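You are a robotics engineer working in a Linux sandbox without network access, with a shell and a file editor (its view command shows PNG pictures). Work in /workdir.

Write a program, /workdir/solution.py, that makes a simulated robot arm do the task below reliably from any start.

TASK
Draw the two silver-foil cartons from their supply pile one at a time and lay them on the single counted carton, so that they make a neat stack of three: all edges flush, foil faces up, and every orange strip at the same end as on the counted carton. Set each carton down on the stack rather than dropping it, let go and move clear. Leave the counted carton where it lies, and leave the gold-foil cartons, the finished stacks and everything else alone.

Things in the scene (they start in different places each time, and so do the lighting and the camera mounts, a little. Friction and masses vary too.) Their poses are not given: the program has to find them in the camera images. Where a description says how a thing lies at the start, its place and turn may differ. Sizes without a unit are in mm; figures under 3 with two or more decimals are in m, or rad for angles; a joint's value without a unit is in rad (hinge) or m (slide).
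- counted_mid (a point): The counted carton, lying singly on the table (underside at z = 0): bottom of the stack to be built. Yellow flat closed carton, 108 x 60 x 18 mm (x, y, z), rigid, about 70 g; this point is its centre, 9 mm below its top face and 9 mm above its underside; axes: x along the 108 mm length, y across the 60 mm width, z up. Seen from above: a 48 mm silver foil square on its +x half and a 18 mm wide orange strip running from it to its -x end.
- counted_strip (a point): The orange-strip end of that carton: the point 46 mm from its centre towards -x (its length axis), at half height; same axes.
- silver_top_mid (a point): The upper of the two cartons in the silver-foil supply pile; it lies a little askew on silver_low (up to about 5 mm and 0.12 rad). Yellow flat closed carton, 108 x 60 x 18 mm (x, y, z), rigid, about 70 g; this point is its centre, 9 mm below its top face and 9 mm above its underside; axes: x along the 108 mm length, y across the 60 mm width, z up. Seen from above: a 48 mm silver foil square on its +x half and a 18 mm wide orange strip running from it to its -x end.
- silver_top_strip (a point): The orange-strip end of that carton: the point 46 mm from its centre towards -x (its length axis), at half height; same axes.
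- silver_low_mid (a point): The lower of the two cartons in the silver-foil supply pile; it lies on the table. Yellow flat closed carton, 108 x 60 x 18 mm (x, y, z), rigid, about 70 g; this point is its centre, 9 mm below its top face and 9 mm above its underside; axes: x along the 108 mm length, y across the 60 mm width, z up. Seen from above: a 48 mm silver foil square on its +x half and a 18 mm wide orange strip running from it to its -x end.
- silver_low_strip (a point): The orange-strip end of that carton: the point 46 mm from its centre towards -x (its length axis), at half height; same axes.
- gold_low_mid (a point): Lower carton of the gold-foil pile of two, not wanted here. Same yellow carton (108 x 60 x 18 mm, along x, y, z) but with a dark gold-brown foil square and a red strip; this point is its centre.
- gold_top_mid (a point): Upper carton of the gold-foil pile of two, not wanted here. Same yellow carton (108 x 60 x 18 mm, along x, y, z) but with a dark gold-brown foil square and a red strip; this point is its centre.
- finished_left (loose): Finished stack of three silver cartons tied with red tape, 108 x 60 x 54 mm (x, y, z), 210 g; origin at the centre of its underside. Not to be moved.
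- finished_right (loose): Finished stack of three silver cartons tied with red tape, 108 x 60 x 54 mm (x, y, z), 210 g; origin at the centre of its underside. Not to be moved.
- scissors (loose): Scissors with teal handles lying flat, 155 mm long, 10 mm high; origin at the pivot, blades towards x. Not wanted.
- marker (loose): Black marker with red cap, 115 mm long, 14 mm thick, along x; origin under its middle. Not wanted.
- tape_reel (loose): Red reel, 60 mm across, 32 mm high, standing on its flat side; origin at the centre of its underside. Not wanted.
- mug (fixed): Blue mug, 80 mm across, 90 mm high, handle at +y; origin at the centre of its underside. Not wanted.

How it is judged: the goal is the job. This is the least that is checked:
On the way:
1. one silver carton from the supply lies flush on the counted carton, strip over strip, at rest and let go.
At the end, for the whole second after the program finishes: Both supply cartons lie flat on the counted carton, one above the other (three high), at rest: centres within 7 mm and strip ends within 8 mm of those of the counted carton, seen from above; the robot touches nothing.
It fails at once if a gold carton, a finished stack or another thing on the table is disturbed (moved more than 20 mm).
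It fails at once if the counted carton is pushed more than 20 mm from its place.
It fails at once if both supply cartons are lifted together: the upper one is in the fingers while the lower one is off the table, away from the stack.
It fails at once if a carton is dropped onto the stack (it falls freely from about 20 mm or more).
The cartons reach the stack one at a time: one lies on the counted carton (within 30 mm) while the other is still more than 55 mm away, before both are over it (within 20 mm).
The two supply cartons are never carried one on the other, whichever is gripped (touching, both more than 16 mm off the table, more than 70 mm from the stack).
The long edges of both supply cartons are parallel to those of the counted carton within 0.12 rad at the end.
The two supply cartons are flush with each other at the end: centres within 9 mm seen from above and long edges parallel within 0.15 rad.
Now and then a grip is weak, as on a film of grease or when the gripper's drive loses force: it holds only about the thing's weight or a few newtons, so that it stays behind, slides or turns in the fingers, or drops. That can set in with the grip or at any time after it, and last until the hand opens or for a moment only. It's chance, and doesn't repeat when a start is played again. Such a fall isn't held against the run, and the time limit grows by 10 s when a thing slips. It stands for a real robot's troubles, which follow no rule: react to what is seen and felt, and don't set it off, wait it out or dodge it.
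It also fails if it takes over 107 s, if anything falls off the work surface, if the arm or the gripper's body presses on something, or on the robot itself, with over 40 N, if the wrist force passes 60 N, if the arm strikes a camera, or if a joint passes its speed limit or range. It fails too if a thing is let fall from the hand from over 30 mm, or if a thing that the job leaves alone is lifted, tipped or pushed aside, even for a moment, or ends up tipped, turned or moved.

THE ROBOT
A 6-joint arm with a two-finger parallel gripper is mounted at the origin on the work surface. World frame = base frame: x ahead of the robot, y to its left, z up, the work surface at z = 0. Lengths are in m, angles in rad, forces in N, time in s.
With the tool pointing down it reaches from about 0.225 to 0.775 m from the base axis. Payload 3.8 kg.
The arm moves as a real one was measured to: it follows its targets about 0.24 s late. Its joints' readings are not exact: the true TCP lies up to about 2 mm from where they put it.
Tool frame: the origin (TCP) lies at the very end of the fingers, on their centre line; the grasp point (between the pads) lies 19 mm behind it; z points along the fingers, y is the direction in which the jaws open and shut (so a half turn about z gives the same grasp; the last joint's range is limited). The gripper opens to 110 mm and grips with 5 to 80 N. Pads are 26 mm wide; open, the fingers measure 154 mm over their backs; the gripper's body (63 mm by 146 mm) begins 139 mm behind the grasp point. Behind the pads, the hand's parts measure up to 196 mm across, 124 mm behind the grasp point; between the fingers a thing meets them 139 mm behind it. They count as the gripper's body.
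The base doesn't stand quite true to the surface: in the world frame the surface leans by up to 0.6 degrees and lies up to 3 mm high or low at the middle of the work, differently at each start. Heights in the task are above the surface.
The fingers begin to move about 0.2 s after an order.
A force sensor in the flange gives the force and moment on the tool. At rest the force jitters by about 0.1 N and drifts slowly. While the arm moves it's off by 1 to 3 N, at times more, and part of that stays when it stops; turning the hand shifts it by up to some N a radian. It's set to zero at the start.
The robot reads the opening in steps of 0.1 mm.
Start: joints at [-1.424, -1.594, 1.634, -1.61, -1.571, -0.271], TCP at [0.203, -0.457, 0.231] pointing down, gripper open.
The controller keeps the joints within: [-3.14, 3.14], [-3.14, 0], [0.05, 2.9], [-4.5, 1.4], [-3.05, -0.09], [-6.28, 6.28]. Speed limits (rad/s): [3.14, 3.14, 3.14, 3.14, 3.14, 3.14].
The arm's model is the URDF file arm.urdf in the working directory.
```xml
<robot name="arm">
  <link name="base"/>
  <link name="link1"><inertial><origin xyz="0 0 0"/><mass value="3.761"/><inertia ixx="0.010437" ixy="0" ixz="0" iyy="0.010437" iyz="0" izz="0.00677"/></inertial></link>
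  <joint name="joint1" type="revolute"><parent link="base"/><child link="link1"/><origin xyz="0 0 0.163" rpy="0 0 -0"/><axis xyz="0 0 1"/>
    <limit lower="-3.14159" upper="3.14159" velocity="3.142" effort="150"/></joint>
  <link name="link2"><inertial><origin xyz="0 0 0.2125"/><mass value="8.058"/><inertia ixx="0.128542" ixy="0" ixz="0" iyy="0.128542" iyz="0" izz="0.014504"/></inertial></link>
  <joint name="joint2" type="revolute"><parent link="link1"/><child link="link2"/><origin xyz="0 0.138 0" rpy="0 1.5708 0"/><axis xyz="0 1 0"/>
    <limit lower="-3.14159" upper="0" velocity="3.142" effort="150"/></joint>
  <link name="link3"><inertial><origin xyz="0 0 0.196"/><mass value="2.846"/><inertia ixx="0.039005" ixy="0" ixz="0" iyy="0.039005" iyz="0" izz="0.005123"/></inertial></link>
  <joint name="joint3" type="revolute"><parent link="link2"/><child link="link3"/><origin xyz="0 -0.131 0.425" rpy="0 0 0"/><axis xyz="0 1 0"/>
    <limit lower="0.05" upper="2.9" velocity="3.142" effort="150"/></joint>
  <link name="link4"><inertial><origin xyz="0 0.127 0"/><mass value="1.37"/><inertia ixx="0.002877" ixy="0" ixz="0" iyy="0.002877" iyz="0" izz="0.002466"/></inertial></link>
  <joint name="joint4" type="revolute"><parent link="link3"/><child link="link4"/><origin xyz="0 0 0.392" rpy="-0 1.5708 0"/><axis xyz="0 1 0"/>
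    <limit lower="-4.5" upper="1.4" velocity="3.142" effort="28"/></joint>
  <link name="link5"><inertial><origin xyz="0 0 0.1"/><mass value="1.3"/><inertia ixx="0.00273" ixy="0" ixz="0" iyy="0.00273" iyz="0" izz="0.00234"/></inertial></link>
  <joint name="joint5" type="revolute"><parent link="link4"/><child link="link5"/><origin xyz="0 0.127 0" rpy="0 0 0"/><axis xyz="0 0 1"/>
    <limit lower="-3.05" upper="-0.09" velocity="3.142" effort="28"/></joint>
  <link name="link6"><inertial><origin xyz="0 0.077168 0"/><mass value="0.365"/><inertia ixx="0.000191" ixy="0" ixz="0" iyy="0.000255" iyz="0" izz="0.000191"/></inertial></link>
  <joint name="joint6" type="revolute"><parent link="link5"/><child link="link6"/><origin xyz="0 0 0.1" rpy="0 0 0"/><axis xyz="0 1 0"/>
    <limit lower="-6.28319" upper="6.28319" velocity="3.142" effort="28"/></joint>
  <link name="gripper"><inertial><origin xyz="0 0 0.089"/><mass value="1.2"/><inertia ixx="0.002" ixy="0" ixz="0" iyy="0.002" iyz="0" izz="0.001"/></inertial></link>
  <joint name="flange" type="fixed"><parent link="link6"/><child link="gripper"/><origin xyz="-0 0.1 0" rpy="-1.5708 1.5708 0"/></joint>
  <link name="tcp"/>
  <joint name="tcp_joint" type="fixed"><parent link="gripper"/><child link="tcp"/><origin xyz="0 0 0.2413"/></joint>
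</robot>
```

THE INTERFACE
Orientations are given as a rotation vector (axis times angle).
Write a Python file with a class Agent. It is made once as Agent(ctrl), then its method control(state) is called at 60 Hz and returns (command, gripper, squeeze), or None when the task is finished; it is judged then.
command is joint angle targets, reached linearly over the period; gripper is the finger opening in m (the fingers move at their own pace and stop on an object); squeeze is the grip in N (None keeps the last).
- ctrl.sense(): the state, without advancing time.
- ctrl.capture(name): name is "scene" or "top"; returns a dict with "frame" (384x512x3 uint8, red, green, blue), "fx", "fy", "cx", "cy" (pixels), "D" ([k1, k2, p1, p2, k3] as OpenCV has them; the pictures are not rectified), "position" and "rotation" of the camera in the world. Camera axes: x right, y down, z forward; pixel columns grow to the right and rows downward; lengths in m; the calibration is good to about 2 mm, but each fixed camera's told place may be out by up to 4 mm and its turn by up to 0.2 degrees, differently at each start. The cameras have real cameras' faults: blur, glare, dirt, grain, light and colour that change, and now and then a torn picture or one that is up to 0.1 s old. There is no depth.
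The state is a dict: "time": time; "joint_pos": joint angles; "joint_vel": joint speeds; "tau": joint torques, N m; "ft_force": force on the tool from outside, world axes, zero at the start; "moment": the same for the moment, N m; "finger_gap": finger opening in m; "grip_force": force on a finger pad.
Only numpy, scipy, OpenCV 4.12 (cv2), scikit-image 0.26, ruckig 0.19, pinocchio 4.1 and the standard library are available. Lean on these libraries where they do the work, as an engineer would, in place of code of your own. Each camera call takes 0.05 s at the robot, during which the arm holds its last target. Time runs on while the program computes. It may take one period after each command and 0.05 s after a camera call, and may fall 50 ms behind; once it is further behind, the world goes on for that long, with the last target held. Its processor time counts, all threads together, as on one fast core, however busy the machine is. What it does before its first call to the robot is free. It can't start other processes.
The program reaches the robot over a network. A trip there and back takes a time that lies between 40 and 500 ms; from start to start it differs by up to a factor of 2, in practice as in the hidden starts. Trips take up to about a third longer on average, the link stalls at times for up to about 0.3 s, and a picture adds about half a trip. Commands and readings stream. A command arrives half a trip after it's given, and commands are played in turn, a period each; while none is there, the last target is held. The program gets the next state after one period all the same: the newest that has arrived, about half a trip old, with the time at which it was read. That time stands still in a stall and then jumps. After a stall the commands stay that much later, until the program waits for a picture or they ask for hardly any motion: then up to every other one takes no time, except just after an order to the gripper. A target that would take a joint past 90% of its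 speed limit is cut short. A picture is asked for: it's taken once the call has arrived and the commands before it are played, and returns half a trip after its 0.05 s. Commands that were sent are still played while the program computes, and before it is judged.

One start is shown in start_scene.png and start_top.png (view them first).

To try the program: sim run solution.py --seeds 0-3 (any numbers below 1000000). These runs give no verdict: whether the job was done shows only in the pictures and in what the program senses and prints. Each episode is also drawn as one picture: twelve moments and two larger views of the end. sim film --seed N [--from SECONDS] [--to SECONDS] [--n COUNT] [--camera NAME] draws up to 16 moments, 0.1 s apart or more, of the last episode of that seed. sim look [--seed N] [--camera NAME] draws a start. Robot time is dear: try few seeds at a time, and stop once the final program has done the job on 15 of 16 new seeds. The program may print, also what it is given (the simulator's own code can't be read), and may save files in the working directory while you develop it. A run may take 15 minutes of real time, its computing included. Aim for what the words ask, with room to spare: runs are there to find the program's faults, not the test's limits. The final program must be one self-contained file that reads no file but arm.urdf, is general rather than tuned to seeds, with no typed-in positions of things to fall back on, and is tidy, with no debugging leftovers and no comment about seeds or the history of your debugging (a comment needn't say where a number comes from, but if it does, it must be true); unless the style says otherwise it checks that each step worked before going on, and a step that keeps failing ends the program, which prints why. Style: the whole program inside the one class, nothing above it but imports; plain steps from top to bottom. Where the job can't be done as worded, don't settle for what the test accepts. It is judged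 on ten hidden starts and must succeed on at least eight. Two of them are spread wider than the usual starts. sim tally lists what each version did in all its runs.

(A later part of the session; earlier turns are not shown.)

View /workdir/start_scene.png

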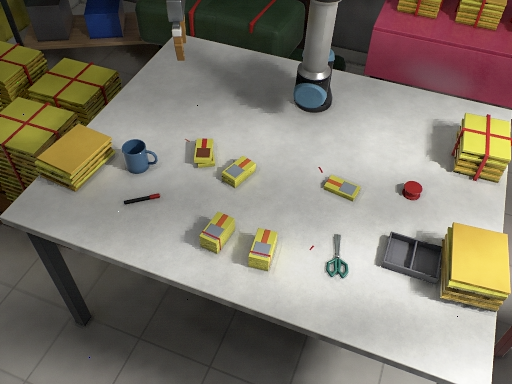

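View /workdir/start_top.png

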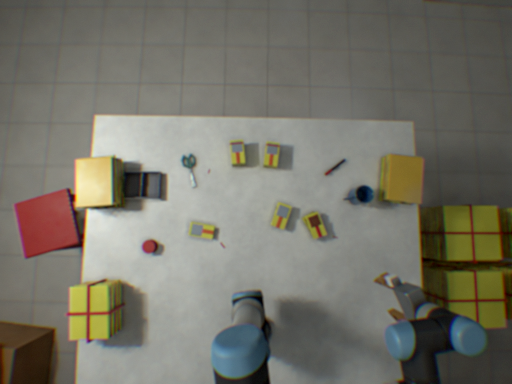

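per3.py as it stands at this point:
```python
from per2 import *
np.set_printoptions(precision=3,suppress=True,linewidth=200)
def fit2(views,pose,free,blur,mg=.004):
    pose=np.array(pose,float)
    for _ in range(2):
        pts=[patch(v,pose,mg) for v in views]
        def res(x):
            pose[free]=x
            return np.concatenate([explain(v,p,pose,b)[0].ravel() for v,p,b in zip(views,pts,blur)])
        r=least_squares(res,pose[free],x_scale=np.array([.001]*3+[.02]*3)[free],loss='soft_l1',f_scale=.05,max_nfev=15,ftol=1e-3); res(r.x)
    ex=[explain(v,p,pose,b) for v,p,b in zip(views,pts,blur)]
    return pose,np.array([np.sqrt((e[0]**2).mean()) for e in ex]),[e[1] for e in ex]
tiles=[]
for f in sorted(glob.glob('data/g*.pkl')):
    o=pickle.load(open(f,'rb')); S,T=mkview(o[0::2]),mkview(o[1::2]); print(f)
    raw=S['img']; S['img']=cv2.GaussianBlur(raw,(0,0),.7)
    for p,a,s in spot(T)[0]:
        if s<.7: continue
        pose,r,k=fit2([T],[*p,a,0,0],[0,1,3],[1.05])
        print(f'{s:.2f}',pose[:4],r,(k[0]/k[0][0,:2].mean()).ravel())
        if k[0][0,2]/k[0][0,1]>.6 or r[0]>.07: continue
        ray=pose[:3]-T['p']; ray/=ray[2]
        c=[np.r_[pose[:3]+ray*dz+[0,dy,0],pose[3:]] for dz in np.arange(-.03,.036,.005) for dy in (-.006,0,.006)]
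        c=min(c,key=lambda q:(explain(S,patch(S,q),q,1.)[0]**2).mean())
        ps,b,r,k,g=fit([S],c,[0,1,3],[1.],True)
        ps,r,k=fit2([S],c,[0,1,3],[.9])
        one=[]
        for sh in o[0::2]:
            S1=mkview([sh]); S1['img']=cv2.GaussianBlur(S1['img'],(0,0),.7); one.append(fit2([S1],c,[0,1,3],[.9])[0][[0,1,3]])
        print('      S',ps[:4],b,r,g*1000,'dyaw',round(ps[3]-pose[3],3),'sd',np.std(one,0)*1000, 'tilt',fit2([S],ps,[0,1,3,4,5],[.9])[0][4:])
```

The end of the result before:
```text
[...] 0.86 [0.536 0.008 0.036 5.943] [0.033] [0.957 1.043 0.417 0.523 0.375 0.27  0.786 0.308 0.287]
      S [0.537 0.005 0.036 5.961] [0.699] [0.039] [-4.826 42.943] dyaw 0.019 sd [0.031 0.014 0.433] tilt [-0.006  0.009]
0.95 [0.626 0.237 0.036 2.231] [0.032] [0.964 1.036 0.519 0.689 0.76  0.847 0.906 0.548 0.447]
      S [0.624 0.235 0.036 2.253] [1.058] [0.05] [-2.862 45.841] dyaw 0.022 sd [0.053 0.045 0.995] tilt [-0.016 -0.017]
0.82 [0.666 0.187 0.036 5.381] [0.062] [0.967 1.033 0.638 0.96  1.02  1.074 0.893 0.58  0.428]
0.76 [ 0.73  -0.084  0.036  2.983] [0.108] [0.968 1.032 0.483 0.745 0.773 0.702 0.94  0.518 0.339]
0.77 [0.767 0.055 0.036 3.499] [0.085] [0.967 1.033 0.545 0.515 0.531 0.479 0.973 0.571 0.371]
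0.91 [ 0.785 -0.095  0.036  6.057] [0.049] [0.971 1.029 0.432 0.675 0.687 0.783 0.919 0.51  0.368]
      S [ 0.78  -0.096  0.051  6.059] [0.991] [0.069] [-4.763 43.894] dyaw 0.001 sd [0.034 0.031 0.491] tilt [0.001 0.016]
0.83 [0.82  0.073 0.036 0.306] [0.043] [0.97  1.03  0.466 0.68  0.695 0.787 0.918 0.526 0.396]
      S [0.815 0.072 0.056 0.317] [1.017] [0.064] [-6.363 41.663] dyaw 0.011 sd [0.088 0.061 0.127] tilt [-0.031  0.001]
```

```bash
cd /workdir; cat > touch.py <<'E'
import numpy as np, pinocchio as pin, pickle
from scipy.spatial.transform import Rotation as Rot
class Agent:
    def __init__(s, ctrl):
        s.c=ctrl; s.m=pin.buildModelFromUrdf('arm.urdf'); s.d=s.m.createData(); s.f=s.m.getFrameId('tcp'); s.g=None; s.log=[]; s.open=.11; s.shots=[]
    def fk(s,q):
        pin.framesForwardKinematics(s.m,s.d,q); return s.d.oMf[s.f].copy()
    def ik(s,p):
        R=Rot.from_euler('ZYX',[p[3],0,np.pi]).as_matrix()
        for _ in range(4):
            T=s.fk(s.q); e=np.r_[p[:3]-T.translation,pin.log3(R@T.rotation.T)]
            s.q=s.q+np.linalg.solve(pin.computeFrameJacobian(s.m,s.d,s.q,s.f,pin.LOCAL_WORLD_ALIGNED),e)
        s.p=np.array(p)
    def move(s,p,T):
        a=s.p.copy()
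        for t in np.linspace(0,1,int(T*60)):
            s.ik(a+(p-a)*t**3*(10-15*t+6*t*t)); yield
    def wait(s,T):
        for _ in range(int(T*60)): yield
    def run(s):
        s.q=s.st['joint_pos'].copy(); T=s.fk(s.q); y=np.arctan2(T.rotation[1,0],T.rotation[0,0]); print('yaw',y)
        s.p=np.r_[T.translation,y]; s.open=0
        yield from s.move(np.array([.33,-.1,.012,y+1]),2); yield from s.wait(1.2)
        f0=s.st['ft_force'][2]
        while s.st['ft_force'][2]-f0<3 and s.p[2]>-.01:
            s.ik(s.p-[0,0,.003/60,0]); yield
        yield from s.wait(1)
        yield from s.move(s.p+[0,0,.02,0],.6); s.open=.082; yield from s.wait(2)
        s.shots=[s.c.capture(n) for n in('scene','top')]
        pickle.dump((s.log,s.shots,s.q),open('data/touch.pkl','wb'))
    def control(s,st):
        s.st=st; s.g=s.g or s.run()
        try: next(s.g)
        except StopIteration: return None
        s.log.append(np.r_[st['time'],s.p[:3],s.fk(st['joint_pos']).translation,st['ft_force'],st['finger_gap'],s.open])
        return s.q,s.open,20
E
sim run touch.py --seeds 1; python -c "
import pickle,numpy as np,cv2
np.set_printoptions(precision=2,suppress=True,linewidth=200)
l,sh,q=pickle.load(open('data/touch.pkl','rb')); l=np.array(l); l[:,1:7]*=1000; l[:,10:]*=1000
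for r in l[::8]: print(r)
cv2.imwrite('m1.png',cv2.resize(np.hstack([a['frame'][...,::-1] for a in sh]),None,fx=1.8,fy=1.8,interpolation=cv2.INTER_CUBIC))
"
```

View /workdir/m1.png

```text
seed 1: ran (12.69 s)
  peaks (forces smoothed over 0.04 s; joint_speed as a share of its limit): {'wrist_N': 27.51, 'joint_speed': 0.25}
  printed:
    yaw 1.9885809803856584
seed 1 drawn, picture: /workdir/pics/film_7_1.png
1 run
[   0.    202.88 -456.99  231.1   202.88 -456.99  231.1     0.      0.      0.    110.55    0.  ]
[   0.    203.23 -456.01  230.5   202.88 -456.99  231.1     0.      0.      0.    110.55    0.  ]
[   0.14  205.38 -449.97  226.79  202.88 -456.99  231.1     0.06   -0.09   -0.06  110.55    0.  ]
[   0.28  210.41 -435.85  218.12  202.88 -456.99  231.1    -0.14   -0.18   -0.41  110.55    0.  ]
[   0.4   218.7  -412.56  203.83  203.02 -456.61  230.86    0.25   -0.22    0.3    98.89    0.  ]
[   0.54  230.09 -380.58  184.2   204.01 -453.83  229.1     0.05    0.26    0.75   44.44    0.  ]
[   0.63  243.97 -341.59  160.27  205.64 -449.37  226.37   -0.41   -0.02   -0.5    10.01    0.  ]
[   0.78  259.45 -298.14  133.6   210.02 -437.4   219.04    0.1    -0.41   -0.2     0.44    0.  ]
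[   0.89  275.42 -253.28  106.07  215.47 -422.71  210.05    0.19   -0.85    0.54    0.44    0.  ]
[   1.07  290.75 -210.23   79.65  229.01 -386.71  188.05   -0.69    0.03    0.69    0.44    0.  ]
[   1.21  304.37 -171.99   56.18  243.5  -348.29  164.49    1.71    1.53   -1.45    0.44    0.  ]
[   1.34  315.39 -141.02   37.18  258.95 -307.14  139.1     3.02    2.22    1.45    0.44    0.  ]
[   1.46  323.28 -118.88   23.59  272.95 -269.44  115.73    3.59    5.04   -1.34    0.44    0.  ]
[   1.61  327.91 -105.87   15.6   290.14 -222.03   86.29    1.35    7.43   -2.03    0.44    0.  ]
[   1.74  329.76 -100.66   12.41  303.43 -183.91   62.73    1.64    5.64   -1.37    0.44    0.  ]
[   1.86  330.   -100.     12.    312.86 -155.66   45.42    3.01    6.83    2.9     0.44    0.  ]
[   1.98  330.   -100.     12.    319.97 -133.38   31.93    3.11    6.94   -0.      0.44    0.  ]
[   2.14  330.   -100.     12.    326.22 -112.81   19.6     3.16    8.5    -0.6     0.44    0.  ]
[   2.25  330.   -100.     12.    328.31 -105.95   15.55    4.05    7.04   -0.43    0.44    0.  ]
[   2.41  330.   -100.     12.    329.49 -101.71   13.03    3.1     6.51    0.11    0.44    0.  ]
[   2.54  330.   -100.     12.    329.82 -100.57   12.34    2.72    6.87   -0.14    0.44    0.  ]
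[   2.63  330.   -100.     12.    329.91 -100.27   12.16    2.8     6.46    0.08    0.44    0.  ]
[   2.75  330.   -100.     12.    329.97 -100.1    12.06    3.04    6.42   -0.04    0.44    0.  ]
[   2.94  330.   -100.     12.    329.99 -100.02   12.01    2.42    6.57    0.      0.44    0.  ]
[   3.06  330.   -100.     11.95  330.   -100.01   12.01    3.03    6.38    0.1     0.44    0.  ]
[   3.21  330.   -100.     11.55  330.   -100.     12.      3.1     6.61   -0.52    0.44    0.  ]
[   3.34  330.   -100.     11.15  330.   -100.     12.      2.84    6.87   -0.2     0.44    0.  ]
[   3.47  330.   -100.     10.75  330.   -100.01   11.99    2.92    6.5     0.03    0.44    0.  ]
[   3.58  330.   -100.     10.35  330.   -100.     11.84    2.58    6.59   -0.44    0.44    0.  ]
[   3.74  330.   -100.      9.95  330.   -100.     11.49    3.      6.81   -0.07    0.44    0.  ]
[   3.88  330.   -100.      9.55  330.   -100.     11.17    2.88    7.24   -0.24    0.44    0.  ]
[   4.    330.   -100.      9.15  330.   -100.     10.84    2.81    6.95   -0.09    0.44    0.  ]
[   4.13  330.   -100.      8.75  330.   -100.     10.46    2.89    6.72   -0.31    0.44    0.  ]
[   4.26  330.   -100.      8.35  330.   -100.     10.09    2.88    6.4    -0.13    0.44    0.  ]
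[   4.41  330.   -100.      7.95  330.   -100.      9.64    2.54    6.64    0.37    0.44    0.  ]
[   4.54  330.   -100.      7.55  330.   -100.      9.24    2.64    6.59   -0.21    0.44    0.  ]
[   4.67  330.   -100.      7.15  330.   -100.      8.87    2.72    6.32   -0.03    0.44    0.  ]
[   4.79  330.   -100.      6.75  330.   -100.      8.49    2.67    6.7     0.25    0.44    0.  ]
[   4.92  330.   -100.      6.35  330.   -100.      8.09    2.77    6.64    0.1     0.44    0.  ]
[   5.06  330.   -100.      5.95  330.   -100.      7.69    2.89    6.63    0.65    0.44    0.  ]
[   5.2   330.   -100.      5.55  330.   -100.      7.27    2.93    6.75    0.22    0.44    0.  ]
[   5.34  330.   -100.      5.15  330.   -100.      6.84    2.94    6.65    0.3     0.44    0.  ]
[   5.46  330.   -100.      4.75  330.   -100.      6.5     2.98    6.56    0.28    0.44    0.  ]
[   5.6   330.   -100.      4.35  330.   -100.      6.06    2.7     6.77    0.34    0.44    0.  ]
[   5.73  330.   -100.      3.95  330.   -100.      5.67    2.8     6.71    0.48    0.44    0.  ]
[   5.86  330.   -100.      3.55  330.   -100.      5.29    2.96    6.43    0.17    0.44    0.  ]
[   5.99  330.   -100.      3.15  330.   -100.      4.89    2.09    6.5     0.28    0.44    0.  ]
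[   6.12  330.   -100.      2.75  330.   -100.      4.49    2.95    6.67    0.24    0.44    0.  ]
[   6.27  330.   -100.      2.35  330.   -100.      4.07    2.44    6.75    0.31    0.44    0.  ]
[   6.4   330.   -100.      1.95  330.   -100.      3.67    2.55    6.62    0.47    0.44    0.  ]
[   6.53  330.   -100.      1.55  330.   -100.      3.29    3.04    6.23    0.18    0.44    0.  ]
[   6.65  330.   -100.      1.15  330.01 -100.01    2.92    2.75    6.79    0.79    0.44    0.  ]
[   6.81  330.   -100.      0.9   330.08 -100.06    2.54    1.89    7.92    5.01    0.44    0.  ]
[   6.94  330.   -100.      0.9   330.15 -100.12    2.26    0.6     8.97   10.04    0.44    0.  ]
[   7.02  330.   -100.      0.9   330.2  -100.16    2.12   -0.17    9.35   13.34    0.44    0.  ]
[   7.19  330.   -100.      0.9   330.29 -100.23    1.78   -3.24   11.     20.67    0.44    0.  ]
[   7.33  330.   -100.      0.9   330.33 -100.27    1.63   -3.86   11.69   24.14    0.44    0.  ]
[   7.46  330.   -100.      0.9   330.35 -100.28    1.58   -4.41   11.92   25.83    0.44    0.  ]
[   7.58  330.   -100.      0.9   330.37 -100.29    1.57   -4.5    12.08   25.86    0.44    0.  ]
[   7.72  330.   -100.      0.9   330.37 -100.29    1.56   -4.53   12.23   25.81    0.44    0.  ]
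[   7.86  330.   -100.      1.67  330.37 -100.29    1.56   -4.45   12.04   25.99    0.44    0.  ]
[   8.    330.   -100.      7.25  330.37 -100.29    1.55   -4.74   12.45   26.39    0.44    0.  ]
[   8.13  330.   -100.     15.51  330.37 -100.29    1.56   -4.75   12.4    26.04    0.44    0.  ]
[   8.27  330.   -100.     20.43  330.31 -100.24    1.72   -3.78   11.38   21.45    0.44    0.  ]
[   8.41  330.   -100.     20.9   330.03 -100.01    3.37    3.09    6.67   -0.04    0.44   82.  ]
[   8.52  330.   -100.     20.9   329.97  -99.97    6.69    2.34    6.68   -0.16    0.44   82.  ]
[   8.68  330.   -100.     20.9   330.07 -100.05   13.79    2.69    6.4    -0.5     0.44   82.  ]
[   8.81  330.   -100.     20.9   330.1  -100.08   18.06    3.29    6.79    0.13    0.44   82.  ]
[   8.94  330.   -100.     20.9   330.05 -100.04   19.89    2.5     6.41   -0.07   14.63   82.  ]
[   9.07  330.   -100.     20.9   330.03 -100.02   20.54    2.75    6.79   -0.3    63.03   82.  ]
[   9.2   330.   -100.     20.9   330.02 -100.02   20.78    2.99    6.62   -0.28   80.85   82.  ]
[   9.34  330.   -100.     20.9   330.   -100.01   20.86    2.74    6.41   -0.21   81.95   82.  ]
[   9.47  330.   -100.     20.9   330.   -100.     20.89    3.15    6.6    -0.12   81.95   82.  ]
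[   9.55  330.   -100.     20.9   330.   -100.     20.89    3.12    6.66   -0.24   81.95   82.  ]
[   9.73  330.   -100.     20.9   330.   -100.     20.9     2.93    6.58   -0.05   81.95   82.  ]
[   9.88  330.   -100.     20.9   330.   -100.     20.9     3.      6.78   -0.03   81.95   82.  ]
[  10.01  330.   -100.     20.9   330.   -100.     20.9     2.96    6.54   -0.23   81.95   82.  ]
[  10.13  330.   -100.     20.9   330.   -100.     20.9     2.65    6.56   -0.06   81.95   82.  ]
[  10.22  330.   -100.     20.9   330.   -100.     20.9     2.91    6.54   -0.19   81.95   82.  ]
```

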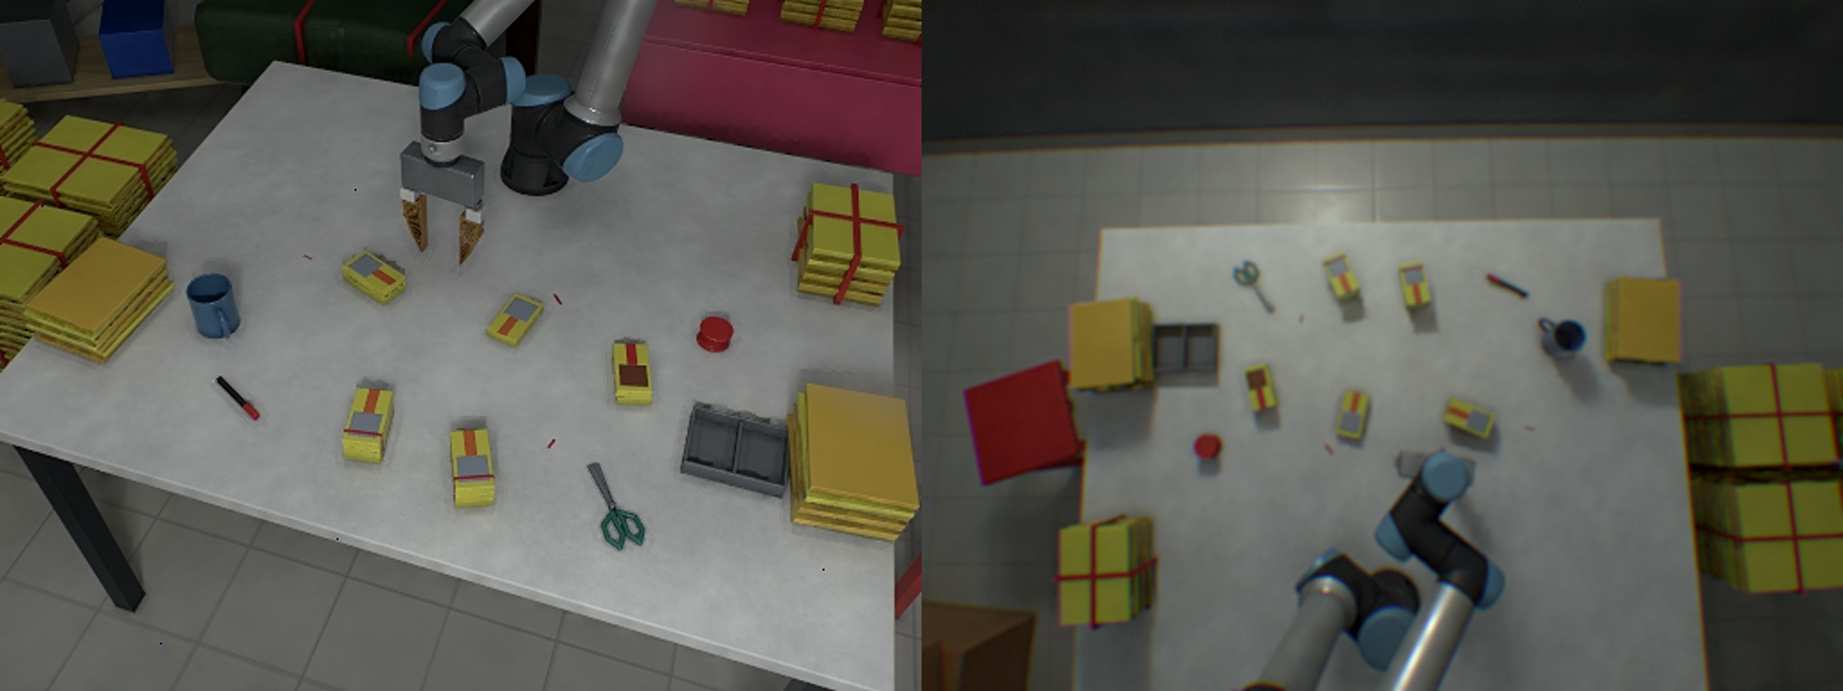

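```bash
cd /workdir; cat > solution.py <<'E'
import itertools

import cv2
import numpy as np
import pinocchio as pin
import ruckig
from scipy import ndimage
from scipy.optimize import least_squares
from scipy.spatial import cKDTree
from scipy.spatial.transform import Rotation
from scipy.special import ndtr


class Agent:
    """Stacks the two silver supply cartons on the counted carton.

    The cameras say where the cartons lie, touch says how high. A held carton is lined up
    with the counted one in the same camera, so the camera's calibration error drops out.

    A pose is [x, y, z, yaw, pitch, roll]. A carton's pose is that of the middle of its top
    face, x towards the foil. The hand's is that of the fingertips, pointing down at zero
    pitch and roll, the jaws along y. Units are m, rad, N and s.
    """

    PERIOD = 1 / 60
    LENGTH, WIDTH, HEIGHT = 0.108, 0.060, 0.018
    FOIL_FROM, FOIL_TO, FOIL_WIDTH, STRIP_WIDTH = -0.003, 0.045, 0.048, 0.018
    UP = np.array([0, 0, 1.0, 0, 0, 0])

    OPEN = 0.086                # finger gap around a carton
    SQUEEZE = 15.0
    GRIP_DEPTH = 0.014          # fingertips below the top face: clear of the carton beneath
    TRAVEL_HEIGHT = 0.115       # above the mug
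    CARRY_GAP = 0.012           # a carried carton stays low, so that it lands flat if it slips
    PARK_RADIUS = 0.25          # here the arm hides nothing from the cameras
    FLUSH_SHIFT, FLUSH_TURN = 0.003, 0.035
    TRIES = 4                   # for each carton

    CELL = 0.004                # grid of the table map
    MAP = np.mgrid[0.2:0.86:CELL, -0.56:0.56:CELL].transpose(1, 2, 0)
    BLUR = {"scene": 1.0, "top": 1.05}      # pixels
    MISFIT = 0.075              # largest colour error of a good fit, as a share of the yellow

    class StepFailed(Exception):
        """A step's check did not pass."""

    def __init__(self, ctrl):
        cv2.setNumThreads(1)
        self.model = pin.buildModelFromUrdf("arm.urdf")
        self.data = self.model.createData()
        self.tcp = self.model.getFrameId("tcp")
        self.templates = self.make_templates()
        self.ctrl = ctrl
        self.state = ctrl.sense()
        self.joints = np.array(self.state["joint_pos"])     # commanded
        self.hand = self.measured_hand()                    # commanded
        self.gap = self.OPEN                                # commanded
        self.holding = False
        self.camera_shift = {"scene": np.zeros(3), "top": np.zeros(3)}
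        self.counted = None                 # pose of the counted carton
        self.obstacles = None               # points covered by things to be left alone
        self.table_heights = []             # [x, y, z] of the table, as felt
        self.aim = np.zeros(2)              # hand position minus camera position at the stack
        self.steps = self.job()

    def control(self, state):
        self.state = state
        try:
            next(self.steps)
        except StopIteration:
            return None
        return self.joints, self.gap, self.SQUEEZE

    # ---------------------------------------------------------------- the job

    def job(self):
        try:
            cartons = self.survey()
            for level in (2, 3):
                cartons = yield from self.add_carton(level, cartons)
            print("Done: the stack is three high and flush.")
        except self.StepFailed as reason:
            print(f"Stopped: {reason}.")

    def survey(self):
        """Finds the counted carton, the supply pile and the things to keep away from."""
        for _ in range(self.TRIES):
            views = [self.view("scene", 3), self.view("top", 3)]
            cartons = sorted(self.find_cartons(views), key=lambda pose: pose[2])
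            if len(cartons) == 2 and 0.4 < (cartons[1][2] - cartons[0][2]) / self.HEIGHT < 1.6:
                break
        else:
            raise self.StepFailed("cannot make out one single silver carton and one pile of two")

        # Shift the cameras so that they agree on the counted carton, trusting "top" more.
        single, pile = cartons
        seen = [self.fit([view], self.along_ray(view, single, self.HEIGHT), [0, 1, 3])[0] for view in views]
        self.counted = 0.3 * seen[0] + 0.7 * seen[1]
        for view, pose in zip(views, seen):
            self.camera_shift[view["name"]] = self.counted[:3] - pose[:3]
            view["position"] += self.camera_shift[view["name"]]
        pile = self.fit(views, np.r_[pile[:2], 2 * self.HEIGHT, pile[3], 0, 0], [0, 1, 2, 3])[0]
        self.obstacles = self.find_obstacles(views[1], [self.counted, pile])
        return [self.counted, pile]

    def add_carton(self, level, cartons):
        """Works until a carton lies flush at this level; returns the cartons then in sight."""
        for _ in range(self.TRIES):
            carton = self.choose_carton(level, cartons)
            try:
                grasp = yield from self.pick(carton, cartons)
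                yield from self.carry(level, grasp)
                yield from self.set_down(level, grasp)
            except self.StepFailed as reason:
                print(f"Level {level}: {reason}.")
            yield from self.let_go()
            yield from self.park()
            cartons = self.look(level)
            if any(self.is_flush(pose, level) for pose in cartons):
                return cartons
            print(f"Level {level} does not lie flush yet.")
        raise self.StepFailed(f"level {level} was not flush after {self.TRIES} tries")

    def choose_carton(self, level, cartons):
        """The highest carton that is not yet part of the stack; of equals, the nearest to it."""
        loose = [pose for pose in cartons if not self.in_stack(pose, level)]
        if not loose:
            raise self.StepFailed("no loose silver carton lies foil up in sight")
        return min(loose, key=lambda pose: (-round(2 * pose[2] / self.HEIGHT), self.apart(pose, self.counted)))

    def pick(self, carton, cartons):
        """Grips a carton across its width. Returns the grasp: the hand's pose on the carton."""
        neighbours = [pose for pose in cartons if pose is not carton and pose[2] > carton[2] - self.HEIGHT / 2]
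        grasp = self.choose_grasp(carton, neighbours)
        top = self.compose(carton, grasp * [1, 1, 0, 1, 1, 1])
        if self.apart(carton, self.counted) < 0.03:
            top[:2] += self.aim
        table, doubt = self.table_height(top)
        top[2] += table
        must_feel = doubt > 0.0025 or carton[4:].any()

        self.gap = 0.0 if must_feel else self.OPEN
        yield from self.move(np.r_[top[:2], self.TRAVEL_HEIGHT, top[3:]])
        yield from self.move(top + (doubt + 0.002) * self.UP, speed=0.2)
        yield from self.settle()
        if must_feel:
            felt = yield from self.feel_down(top[2] - doubt - 0.002, force=2.5)
            self.table_heights.append(np.r_[top[:2], table + felt - top[2]])
            top[2] = felt
            yield from self.move(top + 0.008 * self.UP)
            yield from self.open_fingers()

        yield from self.move(self.compose(top, grasp[2] * self.UP), speed=0.03, guarded=True)
        yield from self.settle(guarded=True)
        yield from self.close_fingers()
        return grasp

    def carry(self, level, grasp):
        """Lifts the carton level and brings it over the stack, round the other things."""
        goal = self.place_pose(level, grasp)
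        route, clear = self.plan_route(goal)
        height = max(self.hand[2], goal[2]) + self.CARRY_GAP if clear else self.TRAVEL_HEIGHT
        yield from self.move(np.r_[self.hand[:2], height, self.hand[3], 0, 0], speed=0.08)
        route[:, 2] = height
        yield from self.follow(route, speed=0.25, acceleration=0.6)
        yield from self.move(goal + (self.table_height(goal)[1] + 0.003) * self.UP, speed=0.08)
        yield from self.settle()

    def set_down(self, level, grasp):
        """Feels for the stack, lines the carton up just above it and lowers it again."""
        expected = self.place_pose(level, grasp)[2]
        table, doubt = self.table_height(self.hand)
        felt = yield from self.feel_down(expected - doubt - 0.002, force=5.0)
        self.table_heights.append(np.r_[self.counted[:2], table + felt - expected])
        hover = 0.002
        yield from self.move(np.r_[self.hand[:2], felt + hover, self.hand[3:]])
        yield from self.settle()

        seen = self.find_held_carton(level * self.HEIGHT + hover, grasp)
        if seen is not None:
            shift = self.counted[:2] - seen[:2]
            self.aim += shift
            yield from self.move(self.hand + np.r_[shift, 0, self.wrap(self.counted[3] - seen[3]), 0, 0], speed=0.03)
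            yield from self.settle()
        yield from self.feel_down(felt - 0.003, force=2.0, lead=0.001)

    def let_go(self):
        self.holding = False
        if self.state["finger_gap"] > self.WIDTH / 2:
            yield from self.open_fingers()

    def park(self):
        yield from self.move(self.compose(self.hand, 0.02 * self.UP), speed=0.1)
        yield from self.move(np.r_[self.hand[:2], self.TRAVEL_HEIGHT, self.hand[3], 0, 0])
        inwards = self.hand[:2] * self.PARK_RADIUS / np.linalg.norm(self.hand[:2])
        yield from self.move(np.r_[inwards, self.hand[2:]])
        yield from self.settle(tolerance=0.04)

    def look(self, level):
        """The silver cartons in sight. Looks harder unless the level is seen to be flush."""
        for frames in (1, 3):
            cartons = self.find_cartons([self.view("scene", frames), self.view("top", frames)])
            loose = [pose for pose in cartons if not self.in_stack(pose, level)]
            if len(loose) == 4 - level or any(self.is_flush(pose, level) for pose in cartons) and level == 3:
                break
        for pose in cartons:
            if self.in_stack(pose, 2) and not pose[4:].any():
                self.counted = np.r_[pose[:2], self.HEIGHT, pose[3:]]
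        return cartons

    # ---------------------------------------------------------------- planning

    def in_stack(self, pose, level):
        """Whether this is one of the stack's cartons below the level."""
        return self.apart(pose, self.counted) < 0.02 and pose[2] < (level - 0.5) * self.HEIGHT

    def is_flush(self, pose, level):
        return (round(pose[2] / self.HEIGHT) == level and not pose[4:].any()
                and self.apart(pose, self.counted) < self.FLUSH_SHIFT
                and abs(self.wrap(pose[3] - self.counted[3])) < self.FLUSH_TURN)

    def table_height(self, pose):
        """The table's height under a pose, and by how much that may be out."""
        if not self.table_heights:
            return 0.0, 0.008
        nearest = min(reversed(self.table_heights), key=lambda point: round(self.apart(point, pose), 2))
        return nearest[2], min(0.002 + 0.012 * self.apart(nearest, pose), 0.009)

    def choose_grasp(self, carton, neighbours):
        """The grasp nearest to the carton's middle that leaves room for both fingers."""
        taken = cKDTree(np.vstack([self.obstacles] + [self.outline(pose) for pose in neighbours]))
        fingers = np.array([[u, v, 0] for u in (-0.013, 0, 0.013) for v in (-self.OPEN / 2, self.OPEN / 2)])
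        shift = max((0, 0.015, -0.015, 0.03, -0.03),
                    key=lambda u: min(0.012, taken.query(self.to_world(carton, fingers + [u, 0, 0])[:, :2])[0].min()))
        half_turn = np.pi * (abs(self.wrap(carton[3] - np.pi)) > np.pi / 2)     # keeps joint 6 mid-range
        depth = self.GRIP_DEPTH - 0.004 * carton[4:].any()
        return np.array([shift, 0, -depth, half_turn, 0, 0])

    def place_pose(self, level, grasp):
        """Where the hand is when the carton it holds lies on the stack."""
        top = level * self.HEIGHT + self.table_height(self.counted)[0]
        pose = self.compose(np.r_[self.counted[:2] + self.aim, top, self.counted[3:]], grasp)
        pose[3] = self.hand[3] + self.wrap(pose[3] - self.hand[3])
        return pose

    def plan_route(self, goal):
        """A short curve to the goal over bare table, and whether it clears every obstacle."""
        s = np.linspace(0, 1, 121)[:, None]
        start = np.r_[self.hand[:4], 0, 0]
        straight = start + s * (goal - start)
        sideways = np.array([start[1] - goal[1], goal[0] - start[0], 0, 0, 0, 0])
        taken = cKDTree(self.obstacles)
        swept = np.array([self.outline(pose, 0.03) for pose in straight[::5]])
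        options = []
        for early, late in itertools.product(np.linspace(-1, 1, 11), repeat=2):
            bend = 3 * s * (1 - s) * (early * (1 - s) + late * s) * sideways
            route = straight + bend
            room = taken.query(swept + bend[::5, None, :2], distance_upper_bound=0.05)[0].min(axis=1)
            radius = np.linalg.norm(route[:, :2], axis=1)
            clear = room.min() > 0.015
            cost = (np.linalg.norm(np.diff(route[:, :2], axis=0), axis=1).sum() + (not clear)
                    + 30 * np.maximum(0.05 - room, 0).mean() + 30 * np.maximum(abs(radius - 0.55) - 0.17, 0).max())
            options.append((cost, route, clear))
        return min(options, key=lambda option: option[0])[1:]

    # ---------------------------------------------------------------- moving

    def move(self, goal, speed=0.45, guarded=False):
        yield from self.follow(np.array([self.hand, goal]), speed, 1.5, guarded)

    def follow(self, route, speed, acceleration, guarded=False):
        """Streams a smooth motion through the poses of a route."""
        legs = np.linalg.norm(np.diff(route, axis=0) * [1, 1, 1, 0.2, 0.2, 0.2], axis=1)
        along = np.r_[0, np.cumsum(legs)]
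        limits, timing = ruckig.InputParameter(1), ruckig.Trajectory(1)
        limits.current_position, limits.target_position = [0.0], [along[-1]]
        limits.max_velocity, limits.max_acceleration, limits.max_jerk = [speed], [acceleration], [8 * acceleration]
        ruckig.Ruckig(1).calculate(limits, timing)
        self.rest_force = self.state["ft_force"][2]
        for time in np.arange(0, timing.duration, self.PERIOD) + self.PERIOD:
            distance = timing.at_time(min(time, timing.duration))[0][0]
            self.command(np.array([np.interp(distance, along, column) for column in route.T]))
            yield from self.tick(guarded)

    def settle(self, tolerance=0.0004, guarded=False):
        """Waits until the arm has caught up with its target."""
        for _ in range(round(3 / self.PERIOD)):
            error = self.measured_hand() - self.hand
            if np.linalg.norm(error[:3]) < tolerance and abs(self.wrap(error[3])) < 20 * tolerance:
                return
            yield from self.tick(guarded)
        raise self.StepFailed("the arm did not reach its target")

    def feel_down(self, lowest, force, lead=0.0015):
        """Creeps down to a contact and returns its height. The target never leads the measured
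        position by more than `lead`, which bounds the force however late the readings come."""
        readings = []
        for _ in range(round(12 / self.PERIOD)):
            height = self.measured_hand()[2]
            readings.append((height, self.state["ft_force"][2]))
            heights, forces = np.array(readings).T
            pushes = forces - np.median(forces[:12])
            if len(pushes) > 12 and pushes[-2:].min() > force:
                felt = heights[np.nonzero(pushes < 1)[0][-1]]
                self.command(np.r_[self.hand[:2], height + 0.0002, self.hand[3:]])
                return felt
            if height < lowest:
                break
            target = min(self.hand[2], max(self.hand[2] - 0.006 * self.PERIOD, height - lead))
            self.command(np.r_[self.hand[:2], target, self.hand[3:]])
            yield from self.tick()
        raise self.StepFailed("felt no contact where one was expected")

    def open_fingers(self):
        self.gap = self.OPEN
        for _ in range(round(3 / self.PERIOD)):
            if self.state["finger_gap"] > self.OPEN - 0.006:
                return
            yield from self.tick()
        raise self.StepFailed("the fingers did not open")

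    def close_fingers(self):
        for self.gap in np.linspace(self.OPEN, self.WIDTH - 0.006, 20):
            yield from self.tick()
        self.gap = self.WIDTH / 3
        firm = 0
        for _ in range(round(2 / self.PERIOD)):
            gripped = (abs(self.state["finger_gap"] - self.WIDTH) < 0.004
                       and self.state["grip_force"] > self.SQUEEZE / 2)
            firm = firm + 1 if gripped else 0
            if firm > 8:
                self.holding = True
                return
            yield from self.tick()
        raise self.StepFailed("no firm grip on the carton")

    def tick(self, guarded=False):
        """Lets one period pass, then checks the grip and, if asked, the force from below."""
        yield
        if self.holding and self.state["finger_gap"] < self.WIDTH - 0.008:
            raise self.StepFailed("the carton slipped out of the fingers")
        if guarded and self.state["ft_force"][2] - self.rest_force > 7:
            self.command(np.r_[self.hand[:2], self.measured_hand()[2] + 0.002, self.hand[3:]])
            raise self.StepFailed("a finger met something on the way down")

    def command(self, pose):
        """Sets the joint targets for a hand pose close to the last one."""
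        wanted = self.rotation(pose) @ np.diag([1.0, -1, -1])
        for _ in range(3):
            jacobian = pin.computeFrameJacobian(self.model, self.data, self.joints, self.tcp, pin.LOCAL_WORLD_ALIGNED)
            frame = self.tool_frame(self.joints)
            error = np.r_[pose[:3] - frame.translation, pin.log3(wanted @ frame.rotation.T)]
            self.joints = self.joints + np.linalg.solve(jacobian, error)
        self.hand = pose

    def measured_hand(self):
        frame = self.tool_frame(np.asarray(self.state["joint_pos"]))
        return self.make_pose(frame.translation, frame.rotation @ np.diag([1.0, -1, -1]))

    def tool_frame(self, joints):
        pin.framesForwardKinematics(self.model, self.data, joints)
        return self.data.oMf[self.tcp]

    # ---------------------------------------------------------------- seeing

    def view(self, name, frames):
        """A camera's picture, the median of some frames, with its calibration."""
        shots = [self.ctrl.capture(name) for _ in range(frames)]
        image = np.median([shot["frame"] for shot in shots], axis=0).astype(np.float32)
        if name == "scene":
            image = cv2.GaussianBlur(image, (0, 0), 0.7)    # evens out the halos at edges
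        shot = shots[0]
        return {"name": name, "image": image, "D": np.asarray(shot["D"], float),
                "K": np.array([[shot["fx"], 0, shot["cx"]], [0, shot["fy"], shot["cy"]], [0, 0, 1]]),
                "R": Rotation.from_rotvec(shot["rotation"]).as_matrix(),
                "position": shot["position"] + self.camera_shift[name]}

    def find_cartons(self, views):
        """The poses of all untaped silver cartons whose top faces both cameras see."""
        scene, top = views
        cartons = []
        for guess in self.match_templates(top):
            pose, misfit = self.fit([top], guess, [0, 1, 3])
            if misfit > 1.3 * self.MISFIT or not self.is_plain_silver(top, pose):
                continue
            guesses = [self.along_ray(top, pose, z) + [0, side, 0, 0, 0, 0]
                       for z in np.arange(0, 0.08, 0.005) for side in (-0.006, 0, 0.006)]
            guess = min(guesses, key=lambda option: self.misfit(scene, option))
            pose, misfit = self.fit(views, guess, range(6))
            if np.hypot(*pose[4:]) < 0.11:
                pose, misfit = self.fit(views, np.r_[pose[:4], 0, 0], range(4))
            if misfit < self.MISFIT and all(self.apart(pose, other) > 0.02 for other in cartons):
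                cartons.append(pose)
        return cartons

    def find_held_carton(self, height, grasp):
        """The pose of the carton held over the stack, or None if it is not seen well."""
        view = self.view("scene", 1)
        offsets = np.linspace(-0.012, 0.012, 7)
        guesses = [np.r_[self.counted[:2] + offset, height, self.counted[3:]]
                   for offset in itertools.product(offsets, repeat=2)]
        guess = min(guesses, key=lambda option: self.misfit(view, option, grasp))
        pose, misfit = self.fit([view], guess, [0, 1, 3], grasp)
        good = misfit < self.MISFIT and self.apart(pose, self.counted) < 0.016
        return pose if good and abs(pose[3] - self.counted[3]) < 0.1 else None

    def find_obstacles(self, top, cartons):
        """Points of the table covered by coloured or black things other than these cartons."""
        colours = self.table_map(top)
        covered = (np.ptp(colours, axis=2) > 0.25 * colours.max(axis=2)) | (colours.max(axis=2) < 0.3)
        points = self.MAP[ndimage.binary_opening(covered, np.ones((3, 3)))]
        for pose in cartons:
            local = (points - pose[:2]) @ self.rotation(pose)[:2, :2]
            points = points[(abs(local) > [self.LENGTH / 2 + 0.02, self.WIDTH / 2 + 0.02]).any(axis=1)]
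        return points

    def table_map(self, view):
        """The picture laid out on the table grid, with the table's own colour scaled to 1."""
        colours = self.sample(view, np.insert(self.MAP, 2, 2 * self.HEIGHT, axis=2))
        return colours / np.median(colours, axis=(0, 1))

    def make_templates(self):
        """Yellowness and redness of a top face at each of 24 turns, with the face's mask."""
        x, y = np.mgrid[-16:17, -16:17] * self.CELL
        templates = []
        for yaw in np.arange(24) * np.pi / 12:
            u, v = x * np.cos(yaw) + y * np.sin(yaw), y * np.cos(yaw) - x * np.sin(yaw)
            yellow, _, strip = self.face_shares(u, v, (0.004, 0.004))
            mask = (abs(u) < self.LENGTH / 2 + 0.003) & (abs(v) < self.WIDTH / 2 + 0.003)
            pattern = np.array([yellow + 0.25 * strip, 0.8 * strip])
            pattern = (pattern - pattern[:, mask].mean(axis=1)[:, None, None]) * mask
            templates.append((yaw, np.float32(pattern / np.linalg.norm(pattern)), np.float32(mask)))
        return templates

    def match_templates(self, view):
        """Rough poses of whatever correlates with a top face, best first."""
        red, green, blue = cv2.split(self.table_map(view))
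        channels = [green - blue, red - green]
        scores = []
        for _, pattern, mask in self.templates:
            match = sum(cv2.filter2D(channel, -1, part) for channel, part in zip(channels, pattern))
            spread = (cv2.filter2D(sum(channel ** 2 for channel in channels), -1, mask)
                      - sum(cv2.filter2D(channel, -1, mask) ** 2 for channel in channels) / mask.sum())
            scores.append(match / np.sqrt(spread + 0.001 * mask.sum()))
        best, turn = np.max(scores, axis=0), np.argmax(scores, axis=0)
        peaks = zip(*np.nonzero((best == ndimage.maximum_filter(best, 9)) & (best > 0.66)))
        return [np.r_[self.MAP[peak], 2 * self.HEIGHT, self.templates[turn[peak]][0], 0, 0]
                for peak in sorted(peaks, key=lambda peak: -best[peak])]

    def is_plain_silver(self, view, pose):
        """Whether the foil is framed in yellow and is grey: neither gold nor crossed by tape."""
        def tints(along, across):
            local = np.array([[[u, v, 0] for v in across] for u in along])
            red, green, blue = self.sample(view, self.to_world(pose, local)).T
            return green - blue, red - green
        body_yellow, body_red = (tint.mean() for tint in tints((-0.04, -0.03, -0.02), (-0.02, 0.02)))
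        strip_red = tints((-0.04, -0.03, -0.02), (0,))[1].mean()
        rim_yellow = tints((0.015, 0.025, 0.035), (-0.027, 0.027))[0].mean(axis=1)
        foil_yellow, foil_red = (tint.mean(axis=0) for tint in tints(np.linspace(0.01, 0.044, 10), (-0.01, 0, 0.01)))
        framed = (rim_yellow - foil_yellow.min()).min() > 0.2 * (body_yellow - foil_yellow.min()) > 0
        return framed and foil_red.max() - body_red < 0.2 * (strip_red - body_red)

    def fit(self, views, pose, free, grasp=None):
        """Adjusts the free parts of a pose until a drawn top face matches the pictures.
        Returns the pose and the colour error that is left."""
        pose, free = np.array(pose), list(free)
        for _ in range(2):
            patches = [self.patch(view, pose, grasp) for view in views]

            def errors(values):
                pose[free] = values
                return np.concatenate([self.colour_errors(view, patch, pose) for view, patch in zip(views, patches)])
            scale = np.array([0.001, 0.001, 0.001, 0.02, 0.02, 0.02])[free]
            result = least_squares(errors, pose[free], x_scale=scale, loss="soft_l1", f_scale=0.05,
                                   ftol=1e-3, max_nfev=15)
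            pose[free] = result.x
        return pose, np.sqrt(np.mean(result.fun ** 2))

    def misfit(self, view, pose, grasp=None):
        return np.mean(self.colour_errors(view, self.patch(view, pose, grasp), pose) ** 2)

    def patch(self, view, pose, grasp):
        """Rays and colours of the pixels on a top face, but for those behind the fingers."""
        mask = np.zeros(view["image"].shape[:2], np.uint8)

        def paint(local, value):
            corners = np.int32(16 * self.project(view, self.to_world(pose, np.array(local))))
            cv2.fillConvexPoly(mask, cv2.convexHull(corners), value, shift=4)
        paint([[u * (self.LENGTH / 2 + 0.004), v * (self.WIDTH / 2 + 0.004), 0] for u in (-1, 1) for v in (-1, 1)], 1)
        if grasp is not None:
            profile = [(0.027, -0.015), (0.04, -0.015), (0.027, 0.12), (0.065, 0.12)]
            for side in (-1, 1):
                paint([[grasp[0] + u, side * v, w] for u in (-0.019, 0.019) for v, w in profile], 0)
        pixels = cv2.findNonZero(mask)
        rays = np.insert(cv2.undistortPoints(np.float64(pixels), view["K"], view["D"])[:, 0], 2, 1, axis=1)
        return rays @ view["R"].T, view["image"][pixels[:, 0, 1], pixels[:, 0, 0]]

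    def colour_errors(self, view, patch, pose):
        """The pixels' errors against a top face at this pose. The colours of yellow, foil and
        strip, and of 12 stretches of the surroundings, are those that fit best."""
        rays, colours = patch
        turn = self.rotation(pose)
        eye, rays = (view["position"] - pose[:3]) @ turn, rays @ turn
        depth = -eye[2] / rays[:, 2]
        u, v = (eye[:2] + depth[:, None] * rays[:, :2]).T
        axes, middle = turn.T @ view["R"][:, :2], rays.mean(axis=0)
        per_pixel = (axes[:2] - np.outer(middle[:2] / middle[2], axes[2])) * depth.mean() / view["K"][0, 0]
        shares = np.column_stack(self.face_shares(u, v, self.BLUR[view["name"]] * np.linalg.norm(per_pixel, axis=1)))
        bearing = self.wrap(np.arctan2(v / self.WIDTH, u / self.LENGTH)[:, None] - np.arange(12) * np.pi / 6)
        around = np.maximum(1 - abs(bearing) / (np.pi / 6), 0) * (1 - shares.sum(axis=1, keepdims=True))
        shares = np.hstack([shares, around])
        palette = np.linalg.solve(shares.T @ shares + 1e-3 * np.eye(15), shares.T @ colours)
        return (colours - shares @ palette).ravel() / max(palette[0, :2].mean(), 10)

    def face_shares(self, u, v, blur):
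        """How much yellow, foil and strip a blurred top face shows at the points (u, v)."""
        def box(start, end, width):
            return ((ndtr((u - start) / blur[0]) - ndtr((u - end) / blur[0]))
                    * (ndtr((v + width / 2) / blur[1]) - ndtr((v - width / 2) / blur[1])))
        foil = box(self.FOIL_FROM, self.FOIL_TO, self.FOIL_WIDTH)
        strip = box(-self.LENGTH / 2, self.FOIL_FROM, self.STRIP_WIDTH)
        return box(-self.LENGTH / 2, self.LENGTH / 2, self.WIDTH) - foil - strip, foil, strip

    # ---------------------------------------------------------------- geometry

    def sample(self, view, points):
        """The colours seen at a grid of world points."""
        pixels = self.project(view, points.reshape(-1, 3)).reshape(*points.shape[:2], 2)
        return cv2.remap(view["image"], np.float32(pixels), None, cv2.INTER_LINEAR)

    @staticmethod
    def project(view, points):
        local = (points - view["position"]) @ view["R"]
        return cv2.projectPoints(local, np.zeros(3), np.zeros(3), view["K"], view["D"])[0][:, 0]

    @staticmethod
    def along_ray(view, pose, height):
        """The flat pose at another height that the camera sees in the same place."""
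        ray = pose[:3] - view["position"]
        return np.r_[view["position"] + ray * (height - view["position"][2]) / ray[2], pose[3], 0, 0]

    def outline(self, pose, spacing=0.01):
        """Points covering a carton, seen from above."""
        along, across = (np.linspace(-size / 2, size / 2, round(size / spacing) + 1)
                         for size in (self.LENGTH, self.WIDTH))
        return self.to_world(pose, np.array([[u, v, 0] for u in along for v in across]))[:, :2]

    def compose(self, pose, local):
        return self.make_pose(self.to_world(pose, local[:3]), self.rotation(pose) @ self.rotation(local))

    def to_world(self, pose, local):
        return pose[:3] + local @ self.rotation(pose).T

    @staticmethod
    def make_pose(position, rotation):
        roll, pitch, yaw = pin.rpy.matrixToRpy(rotation)
        return np.r_[position, yaw % (2 * np.pi), pitch, roll]

    @staticmethod
    def rotation(pose):
        return pin.rpy.rpyToMatrix(pose[5], pose[4], pose[3])

    @staticmethod
    def apart(a, b):
        return np.hypot(a[0] - b[0], a[1] - b[1])

    @staticmethod
    def wrap(angle):
        return (angle + np.pi) % (2 * np.pi) - np.pi
E
cat > off.py <<'E'
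import pickle,glob,time,numpy as np,sys
from solution import Agent
np.set_printoptions(precision=4,suppress=True,linewidth=200)
class C:
    def __init__(s,o): s.o={n:[a for a in o if a['name']==n] for n in('scene','top')}; s.i={'scene':0,'top':0}
    def sense(s): return dict(joint_pos=np.array([-1.424,-1.594,1.634,-1.61,-1.571,-0.271]))
    def capture(s,n):
        s.i[n]+=1; return s.o[n][(s.i[n]-1)%len(s.o[n])]
if __name__=='__main__':
  for f in sorted(glob.glob('data/g*.pkl')):
    a=Agent(C(pickle.load(open(f,'rb')))); t=time.process_time()
    of=a.fit
    def fit(v,p,fr,g=None):
        r=of(v,p,fr,g)
        if len(v)==2: print('    ',r)
        return r
    a.fit=fit
    c=a.survey(); print(c,a.camera_shift,len(a.obstacles),round(time.process_time()-t,2))
    g=a.choose_grasp(c[1],[]); a.hand=a.compose(c[1],g); t=time.process_time(); r,cl=a.plan_route(a.place_pose(2,g)); print(g,cl,r[::30,:2].tolist(),time.process_time()-t)
print(Agent(C([])).hand)
E
OMP_NUM_THREADS=1 python off.py
```

```text
     (array([ 0.5428, -0.0311,  0.0139,  0.7466, -0.0183, -0.0027]), np.float64(0.03259417771733089))
     (array([ 0.5427, -0.0311,  0.014 ,  0.7499,  0.    ,  0.    ]), np.float64(0.03285826956827869))
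     (array([ 0.4666, -0.1821,  0.0306,  4.6775, -0.0085, -0.0009]), np.float64(0.0351303436224886))
     (array([ 0.4666, -0.1821,  0.0304,  4.6743,  0.    ,  0.    ]), np.float64(0.035156333231143186))
     (array([ 0.4675, -0.1817,  0.0346,  4.6742,  0.    ,  0.    ]), np.float64(0.03552715559652827))
[array([ 0.5434, -0.0311,  0.018 ,  0.7473,  0.    ,  0.    ]), array([ 0.4675, -0.1817,  0.0346,  4.6742,  0.    ,  0.    ])] {'scene': array([-0.0027, -0.0016,  0.    ]), 'top': array([0.0012, 0.0007, 0.    ])} 2828 0.71
[ 0.     0.    -0.014  0.     0.     0.   ] True [[0.46754515935780266, -0.1816850905478882], [0.48652039822737264, -0.1440466186981342], [0.5054956370969426, -0.10640814684838021], [0.5244708759665125, -0.06876967499862621], [0.5434461148360825, -0.031131203148872216]] 0.020341490000000073
     (array([ 0.5757, -0.2557,  0.0323,  2.9152, -0.0232, -0.0316]), np.float64(0.037095679425145106))
     (array([ 0.5757, -0.2557,  0.0322,  2.928 ,  0.    ,  0.    ]), np.float64(0.03748461005210092))
     (array([ 0.5431, -0.0513,  0.0501, -0.0574, -0.0102,  0.0451]), np.float64(0.04011108124249311))
     (array([ 0.543 , -0.0512,  0.0502, -0.0579,  0.    ,  0.    ]), np.float64(0.04061830040430012))
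     (array([ 0.541 , -0.0537,  0.0363, -0.0604,  0.    ,  0.    ]), np.float64(0.03728669286102876))
[array([ 0.5738, -0.2605,  0.018 ,  2.9273,  0.    ,  0.    ]), array([ 0.541 , -0.0537,  0.0363, -0.0604,  0.    ,  0.    ])] {'scene': array([0.01  , 0.0016, 0.    ]), 'top': array([-0.0043, -0.0007,  0.    ])} 1987 0.7
[ 0.      0.     -0.014   3.1416  0.      0.    ] True [[0.5410395697485116, -0.053684792886228745], [0.5492204441206747, -0.1053969624739037], [0.5574013184928379, -0.15710913206157867], [0.5655821928650011, -0.20882130164925364], [0.5737630672371642, -0.2605334712369286]] 0.022658869999999887
     (array([ 0.6511, -0.0073,  0.0349,  2.6572, -0.0259, -0.0559]), np.float64(0.046556271056842215))
     (array([ 0.6507, -0.0073,  0.0346,  2.6737,  0.    ,  0.    ]), np.float64(0.047622860890073546))
     (array([ 0.5114,  0.284 ,  0.0214,  5.3964, -0.0402, -0.0174]), np.float64(0.0417728116108479))
     (array([0.511 , 0.2844, 0.021 , 5.3847, 0.    , 0.    ]), np.float64(0.04311738469467003))
     (array([ 0.6523, -0.0093,  0.033 ,  2.6765,  0.    ,  0.    ]), np.float64(0.03445718599478242))
[array([0.5114, 0.283 , 0.018 , 5.3832, 0.    , 0.    ]), array([ 0.6523, -0.0093,  0.033 ,  2.6765,  0.    ,  0.    ])] {'scene': array([ 0.0037, -0.0028,  0.    ]), 'top': array([-0.0016,  0.0012,  0.    ])} 2810 0.72
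[ 0.     0.    -0.014  0.     0.     0.   ] True [[0.6523461587458826, -0.009267836756562155], [0.617107988422171, 0.06380744921231088], [0.5818698180984592, 0.1368827351811839], [0.5466316477747475, 0.20995802115005693], [0.5113934774510358, 0.28303330711892993]] 0.018978069999999736
     (array([0.4453, 0.0835, 0.016 , 2.9122, 0.0331, 0.0044]), np.float64(0.04557762076966641))
     (array([0.4454, 0.0833, 0.0156, 2.9036, 0.    , 0.    ]), np.float64(0.04587711437404639))
     (array([ 0.4272, -0.2026,  0.0287,  4.322 , -0.0379,  0.0297]), np.float64(0.04356245200710541))
     (array([ 0.4268, -0.2031,  0.0283,  4.3082,  0.    ,  0.    ]), np.float64(0.04364051584087169))
     (array([ 0.4292, -0.1993,  0.0354,  4.3062,  0.    ,  0.    ]), np.float64(0.033598903016936264))
[array([0.4451, 0.085 , 0.018 , 2.9021, 0.    , 0.    ]), array([ 0.4292, -0.1993,  0.0354,  4.3062,  0.    ,  0.    ])] {'scene': array([-0.0041,  0.0031,  0.    ]), 'top': array([ 0.0017, -0.0013,  0.    ])} 1933 0.67
[ 0.     0.    -0.014  0.     0.     0.   ] True [[0.42923441129107, -0.19929456194453318], [0.43320063990690316, -0.12821986885636638], [0.43716686852273634, -0.05714517576819958], [0.44113309713856946, 0.013929517319967222], [0.44509932575440264, 0.08500421040813402]] 0.020014170000000053
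     (array([ 0.5773,  0.0667,  0.0404,  4.8697,  0.0054, -0.0254]), np.float64(0.030546255543352215))
     (array([0.5773, 0.0668, 0.0405, 4.873 , 0.    , 0.    ]), np.float64(0.030668447384332522))
     (array([ 0.4948,  0.1982,  0.0237,  2.5084, -0.0068, -0.0193]), np.float64(0.03748798385432735))
     (array([0.4947, 0.1982, 0.0236, 2.5122, 0.    , 0.    ]), np.float64(0.038292703377451685))
     (array([0.5766, 0.0658, 0.0341, 4.8725, 0.    , 0.    ]), np.float64(0.029958440378986484))
[array([0.494 , 0.1981, 0.018 , 2.5063, 0.    , 0.    ]), array([0.5766, 0.0658, 0.0341, 4.8725, 0.    , 0.    ])] {'scene': array([0.0047, 0.0003, 0.    ]), 'top': array([-0.002 , -0.0001,  0.    ])} 2748 0.69
[ 0.      0.     -0.014   3.1416  0.      0.    ] True [[0.5765653369370645, 0.06582002017747231], [0.5559248859409903, 0.09888058195829512], [0.5352844349449162, 0.13194114373911792], [0.514643983948842, 0.16500170551994076], [0.49400353295276794, 0.19806226730076354]] 0.027141100000000584
     (array([ 0.6262,  0.2355,  0.0391,  2.2384, -0.018 , -0.0087]), np.float64(0.043089488017472956))
     (array([0.6261, 0.2356, 0.0389, 2.2464, 0.    , 0.    ]), np.float64(0.04447358428785561))
     (array([ 0.4848, -0.2551,  0.0148,  1.1873, -0.0581,  0.0524]), np.float64(0.04285542432094168))
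     (array([ 0.4844, -0.2556,  0.0144,  1.2095,  0.    ,  0.    ]), np.float64(0.04600266277847335))
     (array([0.6248, 0.2379, 0.039 , 2.2478, 0.    , 0.    ]), np.float64(0.0464306518237539))
[array([ 0.4856, -0.2526,  0.018 ,  1.2052,  0.    ,  0.    ]), array([0.6248, 0.2379, 0.039 , 2.2478, 0.    , 0.    ])] {'scene': array([-0.0018,  0.0032,  0.    ]), 'top': array([ 0.0008, -0.0014,  0.    ])} 1910 0.73
[ 0.     0.    -0.014  0.     0.     0.   ] True [[0.6247773422791968, 0.23793909265619653], [0.4796137456138932, 0.1466340473383787], [0.4080254911529845, 0.03444865200533405], [0.4100125788964705, -0.09861709334293743], [0.4855750088443514, -0.2525631887064357]] 0.02150233999999962
[ 0.2029 -0.4568  0.2308  1.9886 -0.0008 -0.    ]
```

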